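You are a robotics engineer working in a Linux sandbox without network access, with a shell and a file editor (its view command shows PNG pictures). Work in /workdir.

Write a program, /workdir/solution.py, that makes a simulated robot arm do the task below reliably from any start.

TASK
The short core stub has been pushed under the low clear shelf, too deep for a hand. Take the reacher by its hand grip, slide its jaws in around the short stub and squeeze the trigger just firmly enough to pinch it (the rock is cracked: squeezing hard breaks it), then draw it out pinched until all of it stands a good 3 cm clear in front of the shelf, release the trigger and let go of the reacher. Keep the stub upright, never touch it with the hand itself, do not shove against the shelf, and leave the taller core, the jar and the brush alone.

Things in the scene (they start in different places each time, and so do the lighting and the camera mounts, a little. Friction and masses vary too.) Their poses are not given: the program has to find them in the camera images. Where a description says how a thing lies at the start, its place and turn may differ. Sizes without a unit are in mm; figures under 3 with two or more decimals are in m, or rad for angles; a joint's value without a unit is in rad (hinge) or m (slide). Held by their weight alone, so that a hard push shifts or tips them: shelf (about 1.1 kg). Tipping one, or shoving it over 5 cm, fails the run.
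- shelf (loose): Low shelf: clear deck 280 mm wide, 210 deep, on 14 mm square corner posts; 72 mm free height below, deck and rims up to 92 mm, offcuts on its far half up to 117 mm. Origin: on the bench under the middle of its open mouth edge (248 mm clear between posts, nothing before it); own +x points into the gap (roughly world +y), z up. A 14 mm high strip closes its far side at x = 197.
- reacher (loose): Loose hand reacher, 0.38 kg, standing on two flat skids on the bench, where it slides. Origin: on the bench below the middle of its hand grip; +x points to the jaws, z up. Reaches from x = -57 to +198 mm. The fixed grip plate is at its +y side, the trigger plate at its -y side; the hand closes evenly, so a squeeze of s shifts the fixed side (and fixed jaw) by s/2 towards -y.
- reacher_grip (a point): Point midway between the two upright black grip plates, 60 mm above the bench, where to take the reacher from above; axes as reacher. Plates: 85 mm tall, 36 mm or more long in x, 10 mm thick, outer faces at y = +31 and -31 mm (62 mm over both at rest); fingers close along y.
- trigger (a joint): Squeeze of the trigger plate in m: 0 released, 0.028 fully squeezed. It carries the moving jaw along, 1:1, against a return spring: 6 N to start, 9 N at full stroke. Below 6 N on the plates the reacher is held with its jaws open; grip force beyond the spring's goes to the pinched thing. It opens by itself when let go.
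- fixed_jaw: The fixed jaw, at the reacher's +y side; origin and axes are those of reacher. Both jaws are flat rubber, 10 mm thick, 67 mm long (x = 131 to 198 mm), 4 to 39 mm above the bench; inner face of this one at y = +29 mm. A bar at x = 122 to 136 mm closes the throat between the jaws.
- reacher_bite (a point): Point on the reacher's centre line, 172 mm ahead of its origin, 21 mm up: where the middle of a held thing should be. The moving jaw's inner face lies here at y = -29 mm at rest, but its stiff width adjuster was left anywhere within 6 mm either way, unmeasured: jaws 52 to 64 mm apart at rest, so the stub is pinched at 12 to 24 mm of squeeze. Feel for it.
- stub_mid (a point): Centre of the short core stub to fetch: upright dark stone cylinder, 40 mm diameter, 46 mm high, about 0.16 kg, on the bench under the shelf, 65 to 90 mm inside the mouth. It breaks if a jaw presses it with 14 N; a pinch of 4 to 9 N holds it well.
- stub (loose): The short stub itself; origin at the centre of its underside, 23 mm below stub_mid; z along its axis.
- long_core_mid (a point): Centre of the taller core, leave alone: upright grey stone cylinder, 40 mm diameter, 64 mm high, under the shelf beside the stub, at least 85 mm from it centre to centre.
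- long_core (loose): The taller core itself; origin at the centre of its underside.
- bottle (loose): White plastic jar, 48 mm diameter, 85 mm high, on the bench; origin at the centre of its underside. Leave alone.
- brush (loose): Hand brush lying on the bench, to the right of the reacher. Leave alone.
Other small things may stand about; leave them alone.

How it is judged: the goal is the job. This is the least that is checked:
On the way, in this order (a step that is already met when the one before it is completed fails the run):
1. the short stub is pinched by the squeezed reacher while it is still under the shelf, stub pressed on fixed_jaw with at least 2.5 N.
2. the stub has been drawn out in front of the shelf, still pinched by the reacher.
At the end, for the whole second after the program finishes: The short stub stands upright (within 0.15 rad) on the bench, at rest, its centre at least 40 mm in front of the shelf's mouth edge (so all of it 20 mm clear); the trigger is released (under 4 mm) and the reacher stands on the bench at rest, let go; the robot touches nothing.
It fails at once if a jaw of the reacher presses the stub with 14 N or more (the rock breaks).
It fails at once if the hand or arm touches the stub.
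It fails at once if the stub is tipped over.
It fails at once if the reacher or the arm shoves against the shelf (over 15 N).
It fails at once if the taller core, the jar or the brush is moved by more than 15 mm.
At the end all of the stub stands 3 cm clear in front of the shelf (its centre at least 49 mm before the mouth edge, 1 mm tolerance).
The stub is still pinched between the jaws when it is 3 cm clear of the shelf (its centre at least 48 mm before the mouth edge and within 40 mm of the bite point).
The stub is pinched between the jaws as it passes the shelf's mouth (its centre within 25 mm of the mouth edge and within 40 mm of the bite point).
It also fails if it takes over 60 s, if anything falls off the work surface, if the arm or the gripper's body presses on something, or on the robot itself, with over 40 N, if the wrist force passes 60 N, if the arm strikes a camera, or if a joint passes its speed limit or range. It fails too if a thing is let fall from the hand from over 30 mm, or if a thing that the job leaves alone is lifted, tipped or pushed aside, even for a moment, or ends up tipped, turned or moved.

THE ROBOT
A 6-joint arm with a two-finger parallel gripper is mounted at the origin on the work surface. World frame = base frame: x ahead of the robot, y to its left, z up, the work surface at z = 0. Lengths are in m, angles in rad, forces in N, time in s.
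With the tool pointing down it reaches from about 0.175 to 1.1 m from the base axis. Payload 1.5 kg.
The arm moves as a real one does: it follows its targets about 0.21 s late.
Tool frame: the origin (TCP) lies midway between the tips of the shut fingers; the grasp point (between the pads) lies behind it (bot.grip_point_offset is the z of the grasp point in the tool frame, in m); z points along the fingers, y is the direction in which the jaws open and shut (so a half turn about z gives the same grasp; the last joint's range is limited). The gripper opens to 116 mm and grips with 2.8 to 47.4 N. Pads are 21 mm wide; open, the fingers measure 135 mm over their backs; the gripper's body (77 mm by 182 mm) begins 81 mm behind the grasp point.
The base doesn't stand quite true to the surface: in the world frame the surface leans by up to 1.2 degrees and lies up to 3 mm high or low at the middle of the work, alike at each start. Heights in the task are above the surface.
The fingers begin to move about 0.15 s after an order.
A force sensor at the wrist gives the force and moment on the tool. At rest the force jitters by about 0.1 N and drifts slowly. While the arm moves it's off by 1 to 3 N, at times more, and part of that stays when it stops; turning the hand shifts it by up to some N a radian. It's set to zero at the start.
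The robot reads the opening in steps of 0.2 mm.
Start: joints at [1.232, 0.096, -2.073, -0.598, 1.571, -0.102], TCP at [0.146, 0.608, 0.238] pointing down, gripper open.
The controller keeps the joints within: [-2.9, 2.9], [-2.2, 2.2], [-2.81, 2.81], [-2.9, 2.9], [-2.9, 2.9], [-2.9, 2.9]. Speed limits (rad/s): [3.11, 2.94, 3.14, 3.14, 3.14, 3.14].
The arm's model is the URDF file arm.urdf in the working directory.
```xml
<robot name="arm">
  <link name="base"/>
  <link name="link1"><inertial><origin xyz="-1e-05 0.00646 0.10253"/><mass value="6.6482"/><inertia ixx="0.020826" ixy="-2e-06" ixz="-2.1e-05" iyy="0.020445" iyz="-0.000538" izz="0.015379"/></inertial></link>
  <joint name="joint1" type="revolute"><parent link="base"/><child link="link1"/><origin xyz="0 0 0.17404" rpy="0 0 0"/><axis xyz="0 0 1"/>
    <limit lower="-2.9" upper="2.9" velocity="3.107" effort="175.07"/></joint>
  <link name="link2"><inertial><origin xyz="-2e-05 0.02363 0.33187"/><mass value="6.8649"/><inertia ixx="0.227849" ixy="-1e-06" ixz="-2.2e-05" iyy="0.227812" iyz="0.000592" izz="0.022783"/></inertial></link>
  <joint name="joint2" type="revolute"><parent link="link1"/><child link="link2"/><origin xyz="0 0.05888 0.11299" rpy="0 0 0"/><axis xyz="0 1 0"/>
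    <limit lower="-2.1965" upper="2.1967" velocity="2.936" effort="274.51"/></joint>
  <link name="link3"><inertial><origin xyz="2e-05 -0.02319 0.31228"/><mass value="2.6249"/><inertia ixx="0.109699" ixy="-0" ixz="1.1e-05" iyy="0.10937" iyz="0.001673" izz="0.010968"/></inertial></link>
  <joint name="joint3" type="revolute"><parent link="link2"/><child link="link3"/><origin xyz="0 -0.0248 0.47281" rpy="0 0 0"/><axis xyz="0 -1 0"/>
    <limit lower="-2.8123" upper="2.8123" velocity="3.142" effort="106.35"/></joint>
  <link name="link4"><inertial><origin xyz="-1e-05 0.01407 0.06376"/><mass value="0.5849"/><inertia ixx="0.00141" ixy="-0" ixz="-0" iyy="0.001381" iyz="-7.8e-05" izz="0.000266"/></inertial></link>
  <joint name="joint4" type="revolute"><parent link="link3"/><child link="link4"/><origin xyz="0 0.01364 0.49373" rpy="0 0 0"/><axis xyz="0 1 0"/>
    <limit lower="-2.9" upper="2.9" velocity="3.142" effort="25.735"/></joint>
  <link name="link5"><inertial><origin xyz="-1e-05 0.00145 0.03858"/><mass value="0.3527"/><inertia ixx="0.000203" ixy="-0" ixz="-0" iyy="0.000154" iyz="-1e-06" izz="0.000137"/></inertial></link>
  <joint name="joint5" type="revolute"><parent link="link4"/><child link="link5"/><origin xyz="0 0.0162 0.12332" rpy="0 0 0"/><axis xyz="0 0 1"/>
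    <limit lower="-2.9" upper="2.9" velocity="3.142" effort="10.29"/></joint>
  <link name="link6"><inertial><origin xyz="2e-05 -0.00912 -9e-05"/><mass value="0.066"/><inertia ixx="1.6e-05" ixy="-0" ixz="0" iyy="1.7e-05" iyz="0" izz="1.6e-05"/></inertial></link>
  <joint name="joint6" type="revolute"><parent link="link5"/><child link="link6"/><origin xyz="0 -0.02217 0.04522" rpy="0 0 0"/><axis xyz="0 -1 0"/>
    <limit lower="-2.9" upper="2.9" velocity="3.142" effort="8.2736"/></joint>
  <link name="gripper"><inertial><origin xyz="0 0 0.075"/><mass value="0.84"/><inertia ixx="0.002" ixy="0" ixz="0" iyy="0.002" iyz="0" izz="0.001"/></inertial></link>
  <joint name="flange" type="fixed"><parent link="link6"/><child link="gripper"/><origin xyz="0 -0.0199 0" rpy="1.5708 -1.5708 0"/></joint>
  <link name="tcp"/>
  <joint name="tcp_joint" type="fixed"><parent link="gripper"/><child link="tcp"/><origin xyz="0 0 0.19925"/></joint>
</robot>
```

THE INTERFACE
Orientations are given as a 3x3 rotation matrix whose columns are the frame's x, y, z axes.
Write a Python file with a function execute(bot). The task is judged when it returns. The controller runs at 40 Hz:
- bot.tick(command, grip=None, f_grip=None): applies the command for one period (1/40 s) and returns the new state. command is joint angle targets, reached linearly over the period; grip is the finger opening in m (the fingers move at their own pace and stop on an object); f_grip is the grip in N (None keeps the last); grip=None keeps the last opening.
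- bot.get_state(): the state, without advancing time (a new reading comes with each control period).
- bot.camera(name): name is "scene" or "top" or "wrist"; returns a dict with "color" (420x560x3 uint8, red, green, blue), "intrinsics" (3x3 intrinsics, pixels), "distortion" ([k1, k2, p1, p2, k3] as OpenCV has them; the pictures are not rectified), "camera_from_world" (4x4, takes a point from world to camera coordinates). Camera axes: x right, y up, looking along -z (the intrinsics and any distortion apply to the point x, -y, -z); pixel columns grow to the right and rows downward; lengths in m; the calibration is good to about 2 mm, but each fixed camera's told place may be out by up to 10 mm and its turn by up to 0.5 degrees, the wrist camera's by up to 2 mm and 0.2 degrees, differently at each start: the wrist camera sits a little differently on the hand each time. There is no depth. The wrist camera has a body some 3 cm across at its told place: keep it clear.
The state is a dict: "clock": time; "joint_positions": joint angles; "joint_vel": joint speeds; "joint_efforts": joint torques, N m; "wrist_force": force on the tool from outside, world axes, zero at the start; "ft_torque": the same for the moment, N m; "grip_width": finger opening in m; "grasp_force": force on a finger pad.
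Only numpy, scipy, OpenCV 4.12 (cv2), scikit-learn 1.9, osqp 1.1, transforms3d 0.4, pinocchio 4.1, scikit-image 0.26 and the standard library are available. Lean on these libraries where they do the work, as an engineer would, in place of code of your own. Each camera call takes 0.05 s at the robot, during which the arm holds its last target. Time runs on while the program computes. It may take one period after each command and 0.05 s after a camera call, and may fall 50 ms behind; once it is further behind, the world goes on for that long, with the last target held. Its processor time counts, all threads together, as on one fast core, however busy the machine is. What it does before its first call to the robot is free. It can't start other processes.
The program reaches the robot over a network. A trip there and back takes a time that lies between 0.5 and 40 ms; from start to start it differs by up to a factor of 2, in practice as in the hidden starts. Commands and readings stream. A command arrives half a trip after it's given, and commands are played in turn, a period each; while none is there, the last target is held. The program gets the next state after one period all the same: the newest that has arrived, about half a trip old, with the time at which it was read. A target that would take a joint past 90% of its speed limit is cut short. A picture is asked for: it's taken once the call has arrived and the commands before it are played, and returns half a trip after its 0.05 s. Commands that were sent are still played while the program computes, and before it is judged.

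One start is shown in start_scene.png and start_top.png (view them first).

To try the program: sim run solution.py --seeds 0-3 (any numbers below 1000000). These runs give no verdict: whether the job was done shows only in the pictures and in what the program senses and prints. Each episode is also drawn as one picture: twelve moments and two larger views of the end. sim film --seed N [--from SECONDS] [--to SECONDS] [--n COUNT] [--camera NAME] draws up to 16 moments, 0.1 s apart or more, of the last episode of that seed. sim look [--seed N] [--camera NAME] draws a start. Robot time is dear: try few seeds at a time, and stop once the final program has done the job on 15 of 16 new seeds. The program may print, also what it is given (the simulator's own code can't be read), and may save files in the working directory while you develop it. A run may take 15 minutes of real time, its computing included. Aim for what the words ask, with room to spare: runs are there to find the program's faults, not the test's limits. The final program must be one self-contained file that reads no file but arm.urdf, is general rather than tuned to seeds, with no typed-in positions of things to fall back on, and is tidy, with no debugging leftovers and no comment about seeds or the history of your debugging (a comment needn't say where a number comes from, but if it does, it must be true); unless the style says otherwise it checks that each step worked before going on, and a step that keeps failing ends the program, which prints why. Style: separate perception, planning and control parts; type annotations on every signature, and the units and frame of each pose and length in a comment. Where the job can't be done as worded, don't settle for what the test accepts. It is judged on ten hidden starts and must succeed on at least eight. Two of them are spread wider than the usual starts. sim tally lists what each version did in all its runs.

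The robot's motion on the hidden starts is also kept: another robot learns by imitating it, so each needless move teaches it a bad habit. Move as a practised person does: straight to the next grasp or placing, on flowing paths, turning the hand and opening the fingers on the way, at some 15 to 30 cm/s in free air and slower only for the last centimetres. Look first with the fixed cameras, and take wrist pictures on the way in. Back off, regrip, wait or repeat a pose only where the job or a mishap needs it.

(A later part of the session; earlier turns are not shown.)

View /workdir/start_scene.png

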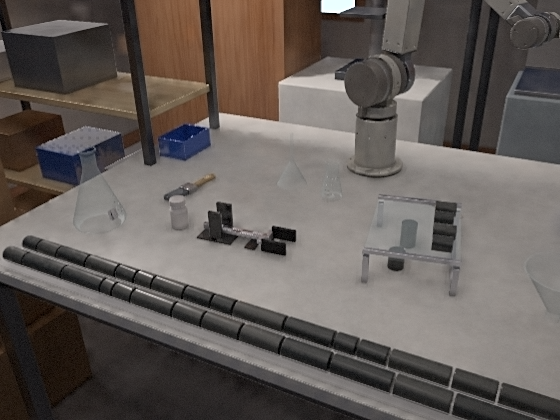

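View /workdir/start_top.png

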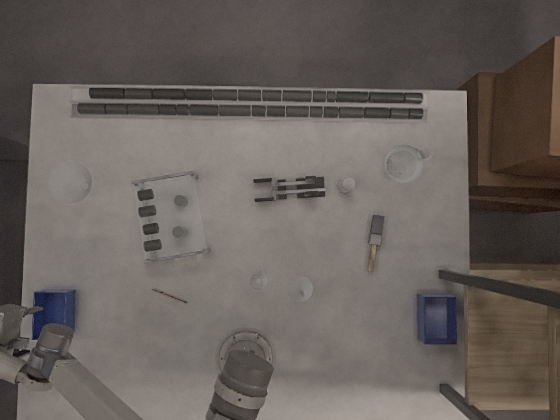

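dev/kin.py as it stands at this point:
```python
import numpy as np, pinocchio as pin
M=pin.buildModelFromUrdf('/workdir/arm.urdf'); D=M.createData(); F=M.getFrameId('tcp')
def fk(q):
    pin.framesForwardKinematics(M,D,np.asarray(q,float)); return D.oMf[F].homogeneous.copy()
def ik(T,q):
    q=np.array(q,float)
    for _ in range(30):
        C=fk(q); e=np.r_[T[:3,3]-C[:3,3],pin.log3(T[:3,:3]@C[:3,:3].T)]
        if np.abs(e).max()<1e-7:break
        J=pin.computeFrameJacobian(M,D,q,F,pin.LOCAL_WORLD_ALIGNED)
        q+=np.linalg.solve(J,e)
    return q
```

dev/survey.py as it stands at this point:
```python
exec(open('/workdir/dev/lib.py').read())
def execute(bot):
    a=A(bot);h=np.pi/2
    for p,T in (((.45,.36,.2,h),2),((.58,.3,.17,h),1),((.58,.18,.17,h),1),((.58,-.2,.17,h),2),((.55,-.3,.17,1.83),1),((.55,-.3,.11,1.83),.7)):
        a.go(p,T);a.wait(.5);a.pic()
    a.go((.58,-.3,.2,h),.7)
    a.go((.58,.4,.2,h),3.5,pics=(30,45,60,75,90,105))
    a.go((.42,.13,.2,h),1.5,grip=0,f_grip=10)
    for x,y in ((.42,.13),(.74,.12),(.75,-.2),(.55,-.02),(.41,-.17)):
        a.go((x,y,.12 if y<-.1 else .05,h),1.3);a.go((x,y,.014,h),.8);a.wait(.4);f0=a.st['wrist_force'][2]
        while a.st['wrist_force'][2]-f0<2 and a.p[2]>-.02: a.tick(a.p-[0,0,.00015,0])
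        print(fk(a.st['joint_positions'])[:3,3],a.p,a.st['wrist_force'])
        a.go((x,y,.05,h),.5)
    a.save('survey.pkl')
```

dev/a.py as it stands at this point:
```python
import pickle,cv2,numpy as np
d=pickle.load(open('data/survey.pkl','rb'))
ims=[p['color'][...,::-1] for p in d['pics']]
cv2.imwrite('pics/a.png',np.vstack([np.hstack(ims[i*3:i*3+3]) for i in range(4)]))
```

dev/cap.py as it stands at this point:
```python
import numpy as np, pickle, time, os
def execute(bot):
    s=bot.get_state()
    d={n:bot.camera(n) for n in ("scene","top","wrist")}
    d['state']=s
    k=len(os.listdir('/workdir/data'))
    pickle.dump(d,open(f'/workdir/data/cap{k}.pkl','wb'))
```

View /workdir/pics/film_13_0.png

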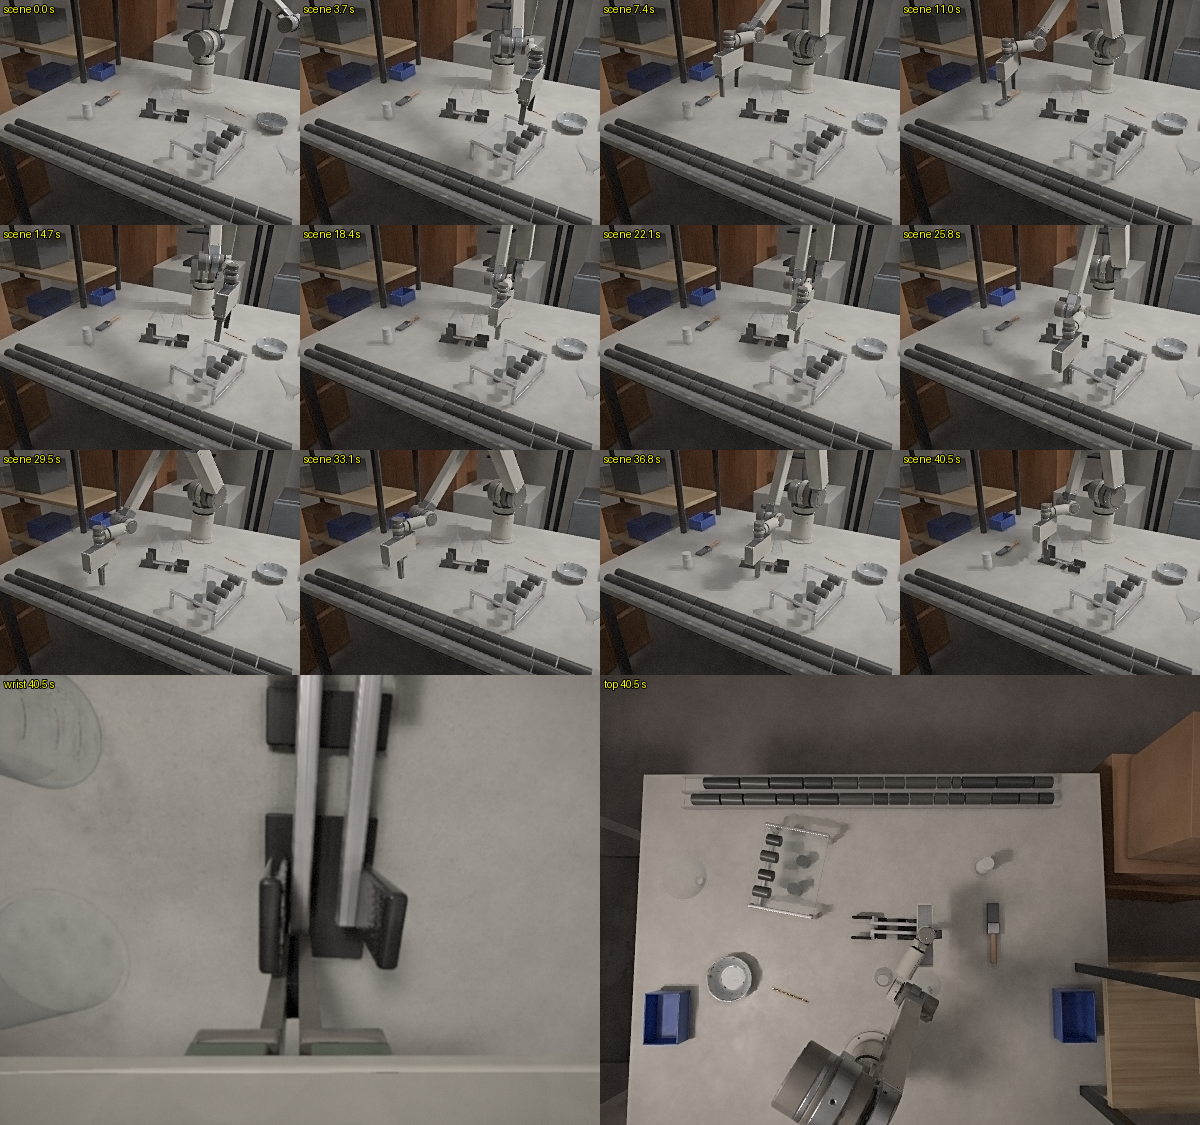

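```bash
cd /workdir; cat > dev/survey.py <<'E'
exec(open('/workdir/dev/lib.py').read())
def execute(bot):
    a=A(bot);h=np.pi/2
    for p,T in (((.5,.3,.2,h),2),((.64,.22,.16,h),1),((.62,.1,.16,h),1),((.47,-.02,.13,1.77),1.5),((.47,-.11,.13,1.77),1),((.55,-.02,.13,1.77),.7)):
        a.go(p,T);a.wait(.5);a.pic()
    a.go((.55,-.2,.2,h),1)
    a.go((.6,.45,.2,h),3.5,pics=(30,45,60,75,90,105))
    a.save('survey.pkl')
E
sim run dev/survey.py --seeds 0;python3 dev/a.py
```

View /workdir/pics/a.png

```text
seed 0: ran (16.73 s)
  peaks (forces smoothed over 0.04 s; joint_speed as a share of its limit): {'wrist_N': 1.13, 'joint_speed': 0.31}
seed 0 drawn, picture: /workdir/pics/film_14_0.png
1 run
```

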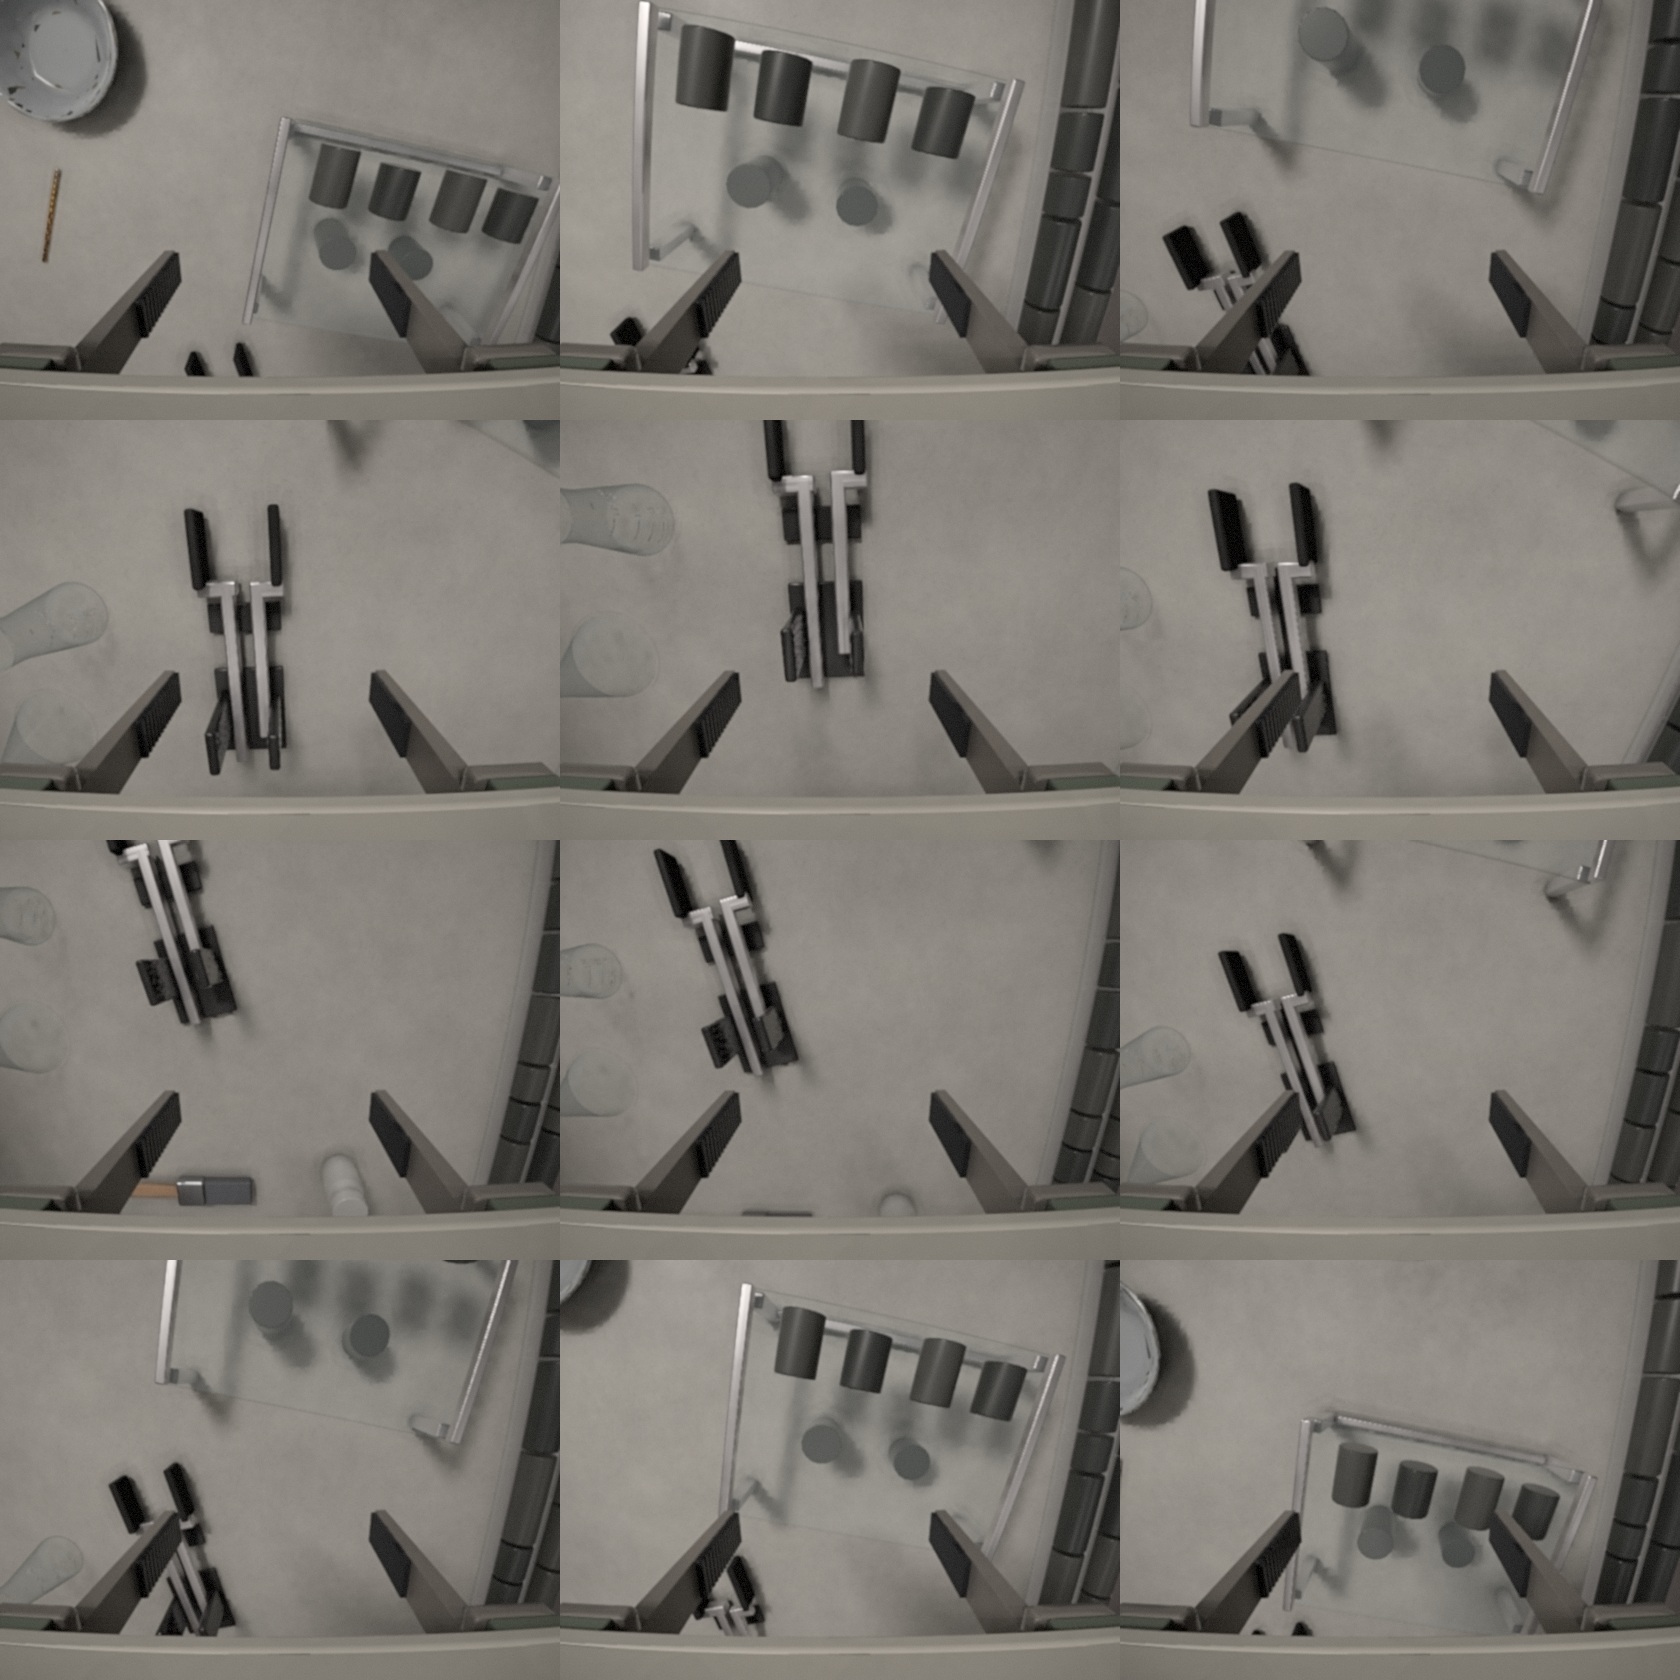

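```bash
cd /workdir; cat > dev/v.py <<'E'
import pickle,cv2,numpy as np
np.set_printoptions(precision=4,suppress=True,linewidth=160)
def bench(x,y): return 0.0019+0.016*y-0.0007*x
def proj(c,P):
    T=c['camera_from_world'];Q=(P@T[:3,:3].T+T[:3,3])*[1,-1,-1]
    n=Q[...,:2]/Q[...,2:];r=(n**2).sum(-1,keepdims=True);K=c['intrinsics']
    return n*(1+c['distortion'][0]*r)*K[0,0]+K[:2,2]
def rect(c,pose,z,xr,yr,res,grid=.02):
    X,Y=np.meshgrid(np.arange(xr[1],xr[0],-res),np.arange(yr[1],yr[0],-res),indexing='ij')
    co,s=np.cos(pose[2]),np.sin(pose[2]);x=pose[0]+co*X-s*Y;y=pose[1]+s*X+co*Y
    im=cv2.remap(c['color'],proj(c,np.stack([x,y,z+bench(x,y)],-1)).astype('f4'),None,cv2.INTER_CUBIC)[...,::-1]
    im=(255*(im/180.).clip(0,1)**.7).astype('u1').copy()
    if grid:
      for a in np.arange(-20,20)*grid:
        for b in np.arange(-20,20)*grid:
            cv2.circle(im,(round((yr[1]-b)/res),round((xr[1]-a)/res)),1,(0,0,255) if abs(a*b)>1e-9 else (255,0,0),-1)
    return im
E
cat > dev/a.py <<'E'
exec(open('dev/v.py').read())
import sys;sys.path.insert(0,'dev')
from kin import *
P=pickle.load(open('data/survey.pkl','rb'))['pics']
for p in P: print(p['before']['clock'],p['after']['clock'],np.linalg.inv(p['camera_from_world'])[:3,3],(np.linalg.inv(fk(p['before']['joint_positions']))@np.linalg.inv(p['camera_from_world']))[:3,3],(np.linalg.inv(fk(p['after']['joint_positions']))@np.linalg.inv(p['camera_from_world']))[:3,3])
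cv2.imwrite('pics/a.png',np.vstack([np.hstack([rect(P[i],(.455,-.105,1.80),z,(-.08,.22),(-.06,.06),.0004) for i in (3,4,5,7,8)]) for z in (.039,.085)]))
cv2.imwrite('pics/b.png',np.vstack([np.hstack([rect(P[i],(.625,.17,1.38),.092,(-.03,.23),(-.16,.16),.0004) for i in j]) for j in ((1,2),(10,11))]))
E
python3 dev/a.py
```

View /workdir/pics/a.png

View /workdir/pics/b.png

```text
2.5 2.5667 [0.5031 0.3825 0.3788] [ 0.0821  0.0037 -0.1789] [ 0.0822  0.0035 -0.1789]
4.0667 4.125 [0.6431 0.3027 0.3394] [ 0.0821  0.0037 -0.1788] [ 0.0823  0.0036 -0.179 ]
5.625 5.6917 [0.6237 0.1828 0.3388] [ 0.0821  0.0037 -0.1789] [ 0.0823  0.0037 -0.1788]
7.6917 7.75 [0.4575 0.0615 0.3088] [ 0.0821  0.0037 -0.1789] [ 0.0822  0.0037 -0.1789]
9.25 9.3167 [ 0.4573 -0.0283  0.3088] [ 0.0821  0.0037 -0.1789] [ 0.0823  0.0037 -0.1789]
10.5167 10.575 [0.537  0.0603 0.3092] [ 0.0822  0.0037 -0.1789] [ 0.082   0.0035 -0.1789]
12.325 12.3833 [ 0.5575 -0.0991  0.3824] [ 0.0831  0.0037 -0.1788] [ 0.0762  0.0035 -0.1794]
12.7583 12.8167 [ 0.5603 -0.038   0.3789] [ 0.0839  0.0038 -0.1789] [ 0.0714  0.0029 -0.1789]
13.1917 13.25 [0.5675 0.0593 0.3789] [ 0.0846  0.0038 -0.1789] [ 0.0671  0.0033 -0.1789]
13.625 13.6833 [0.5731 0.182  0.3782] [ 0.0849  0.0039 -0.1789] [ 0.0654  0.0023 -0.1786]
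14.0583 14.1167 [0.5827 0.3088 0.3788] [ 0.0848  0.0039 -0.1789] [ 0.0665  0.0024 -0.1788]
14.4917 14.55 [0.5908 0.4181 0.379 ] [ 0.0842  0.0038 -0.1789] [ 0.0703  0.0027 -0.1788]
```

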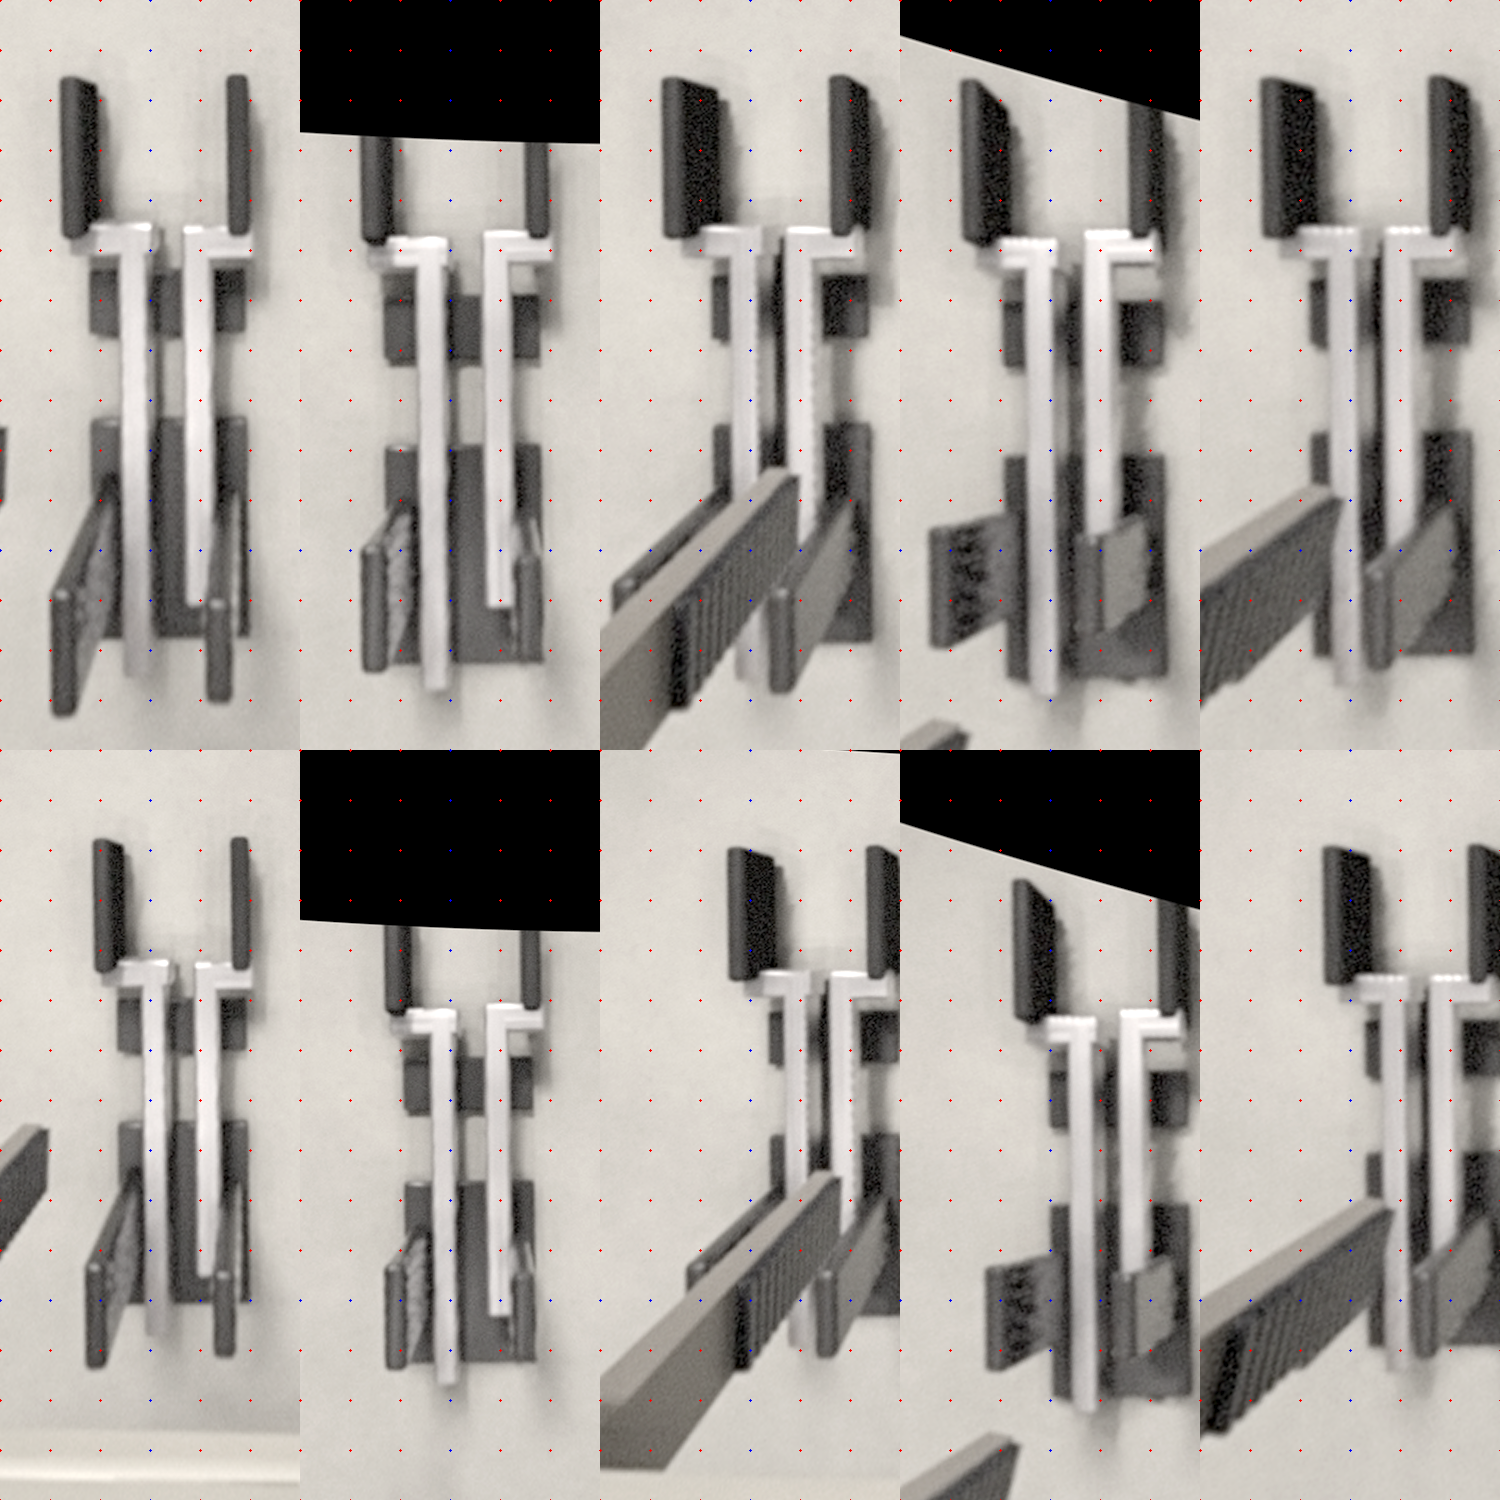

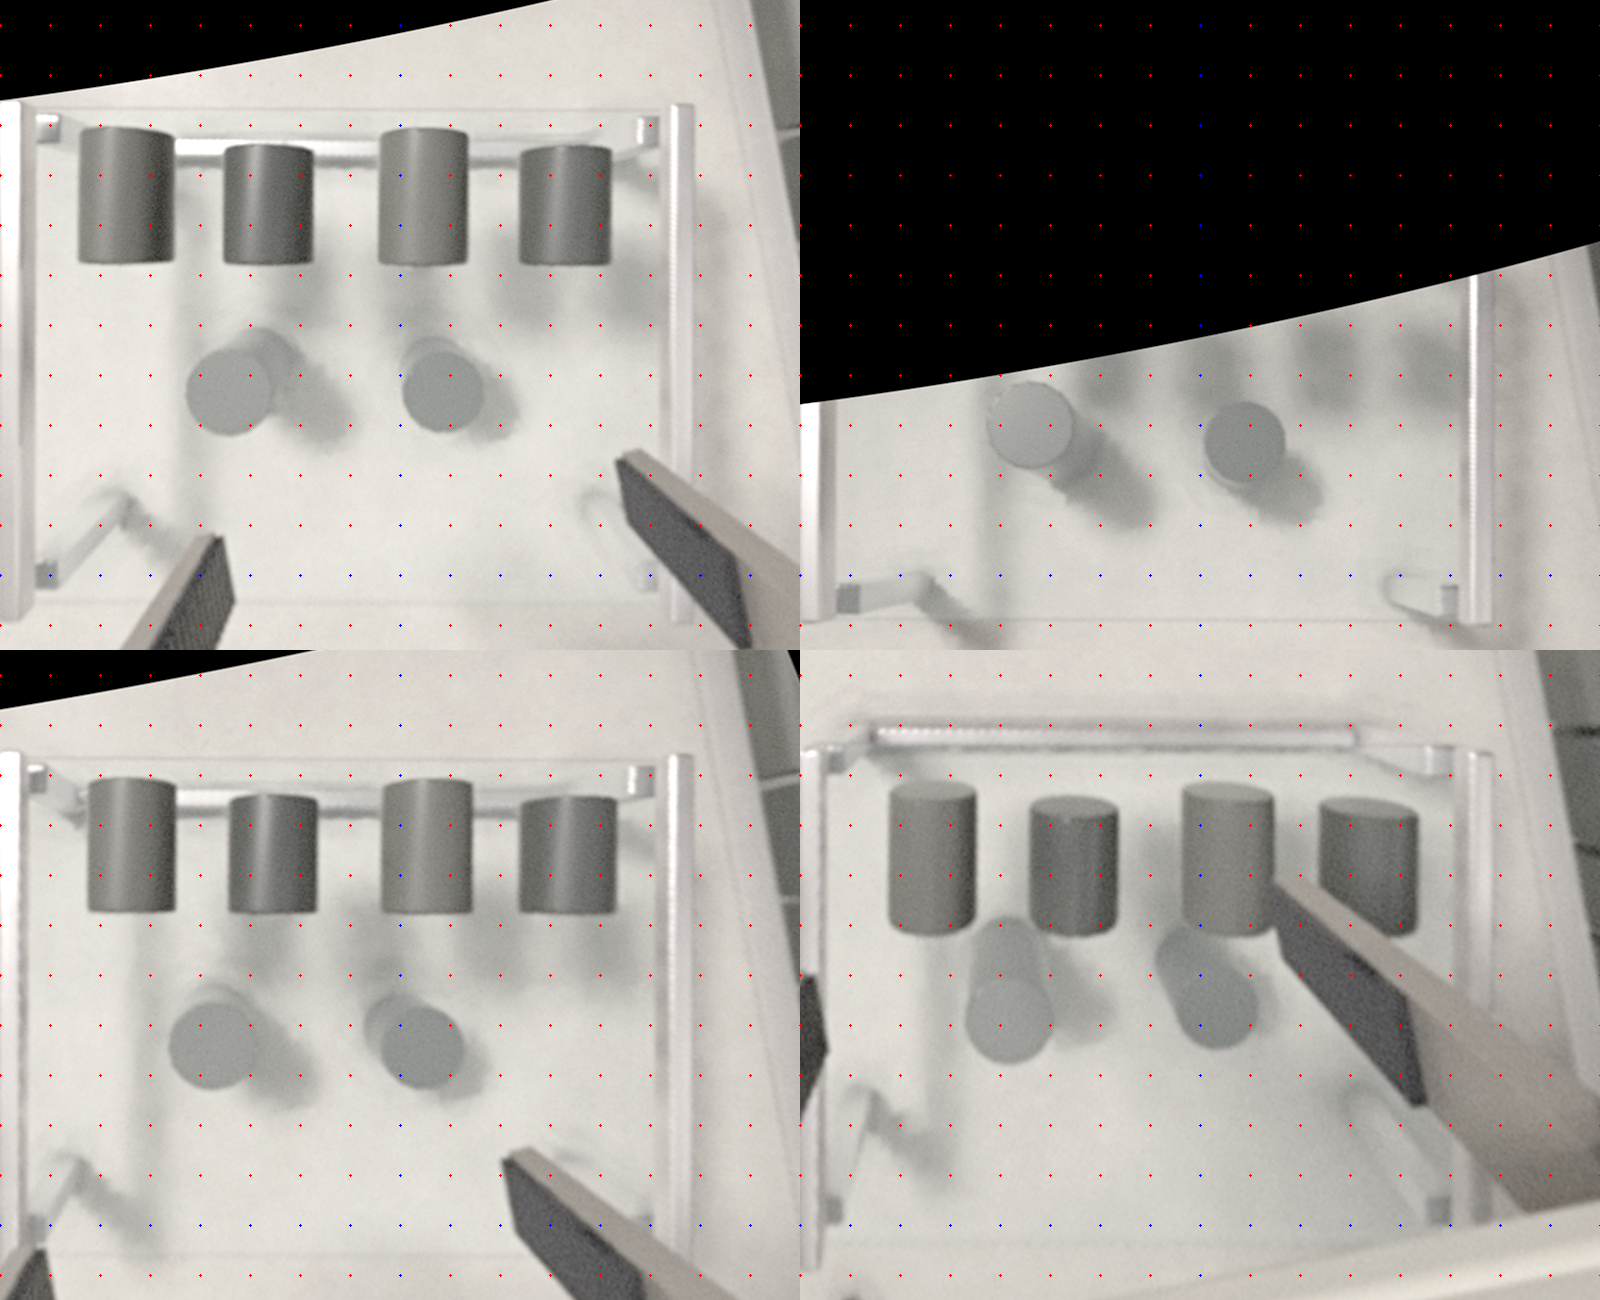

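```bash
cd /workdir; cat > dev/a.py <<'E'
exec(open('dev/v.py').read())
import sys;sys.path.insert(0,'dev')
from kin import *
D=pickle.load(open('data/survey.pkl','rb'));P=D['pics']
a=cv2.resize(P[6]['color'][290:400,110:400,::-1],None,fx=5,fy=5,interpolation=cv2.INTER_CUBIC)
ims=[rect(pickle.load(open(f'data/cap{k}.pkl','rb'))['top'],(0,0,0),.015,(.25,.8),(-.55,-.15),.0011,.1) for k in (0,1,2,6,8,10,11,5)]
b=np.vstack([np.hstack(ims[:4]),np.hstack(ims[4:])])
cv2.imwrite('pics/a.png',np.vstack([a,b[:,:1450]]))
L=D['log'];t=np.array([l[2]['clock'] for l in L]);y=np.array([fk(l[2]['joint_positions'])[1,3] for l in L]);v=np.array([l[2]['joint_vel'][0] for l in L])
m=(t>12.9)&(t<14.1);print(np.c_[t,[l[0][1] for l in L],y,v][m])
E
python3 dev/a.py
```

View /workdir/pics/a.png

```text
[[12.9167 -0.0471 -0.089   0.3129]
 [12.9417 -0.0399 -0.0845  0.3131]
 [12.9667 -0.0325 -0.08    0.3279]
 [12.9917 -0.0249 -0.0752  0.3484]
 [13.0167 -0.0173 -0.0701  0.3738]
 [13.0417 -0.0095 -0.0646  0.4002]
 [13.0667 -0.0016 -0.0588  0.4256]
 [13.0917  0.0063 -0.0526  0.4485]
 [13.1167  0.0144 -0.0462  0.4692]
 [13.1417  0.0226 -0.0394  0.4877]
 [13.1667  0.0308 -0.0324  0.5048]
 [13.1917  0.0391 -0.0252  0.519 ]
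 [13.275   0.0475 -0.0001  0.5311]
 [13.3     0.056   0.0072  0.4925]
 [13.325   0.0645  0.0138  0.4496]
 [13.35    0.073   0.02    0.4244]
 [13.375   0.0816  0.0258  0.4164]
 [13.4     0.0903  0.0317  0.4259]
 [13.425   0.0989  0.0378  0.4434]
 [13.45    0.1076  0.0442  0.4667]
 [13.475   0.1163  0.0509  0.4899]
 [13.5     0.125   0.058   0.5121]
 [13.525   0.1337  0.0653  0.5304]
 [13.55    0.1424  0.073   0.5445]
 [13.575   0.1511  0.0808  0.5565]
 [13.6     0.1597  0.0889  0.5663]
 [13.625   0.1684  0.0971  0.5714]
 [13.7083  0.177   0.1249  0.5532]
 [13.7333  0.1855  0.1328  0.5086]
 [13.7583  0.194   0.14    0.4581]
 [13.7833  0.2025  0.1465  0.4254]
 [13.8083  0.2109  0.1528  0.4123]
 [13.8333  0.2192  0.159   0.4137]
 [13.8583  0.2274  0.1654  0.424 ]
 [13.8833  0.2356  0.1719  0.4375]
 [13.9083  0.2437  0.1788  0.4516]
 [13.9333  0.2516  0.1859  0.4631]
 [13.9583  0.2595  0.1932  0.4733]
 [13.9833  0.2673  0.2008  0.4775]
 [14.0083  0.2749  0.2084  0.4809]
 [14.0333  0.2825  0.2162  0.4808]
 [14.0583  0.2899  0.224   0.4789]]
```

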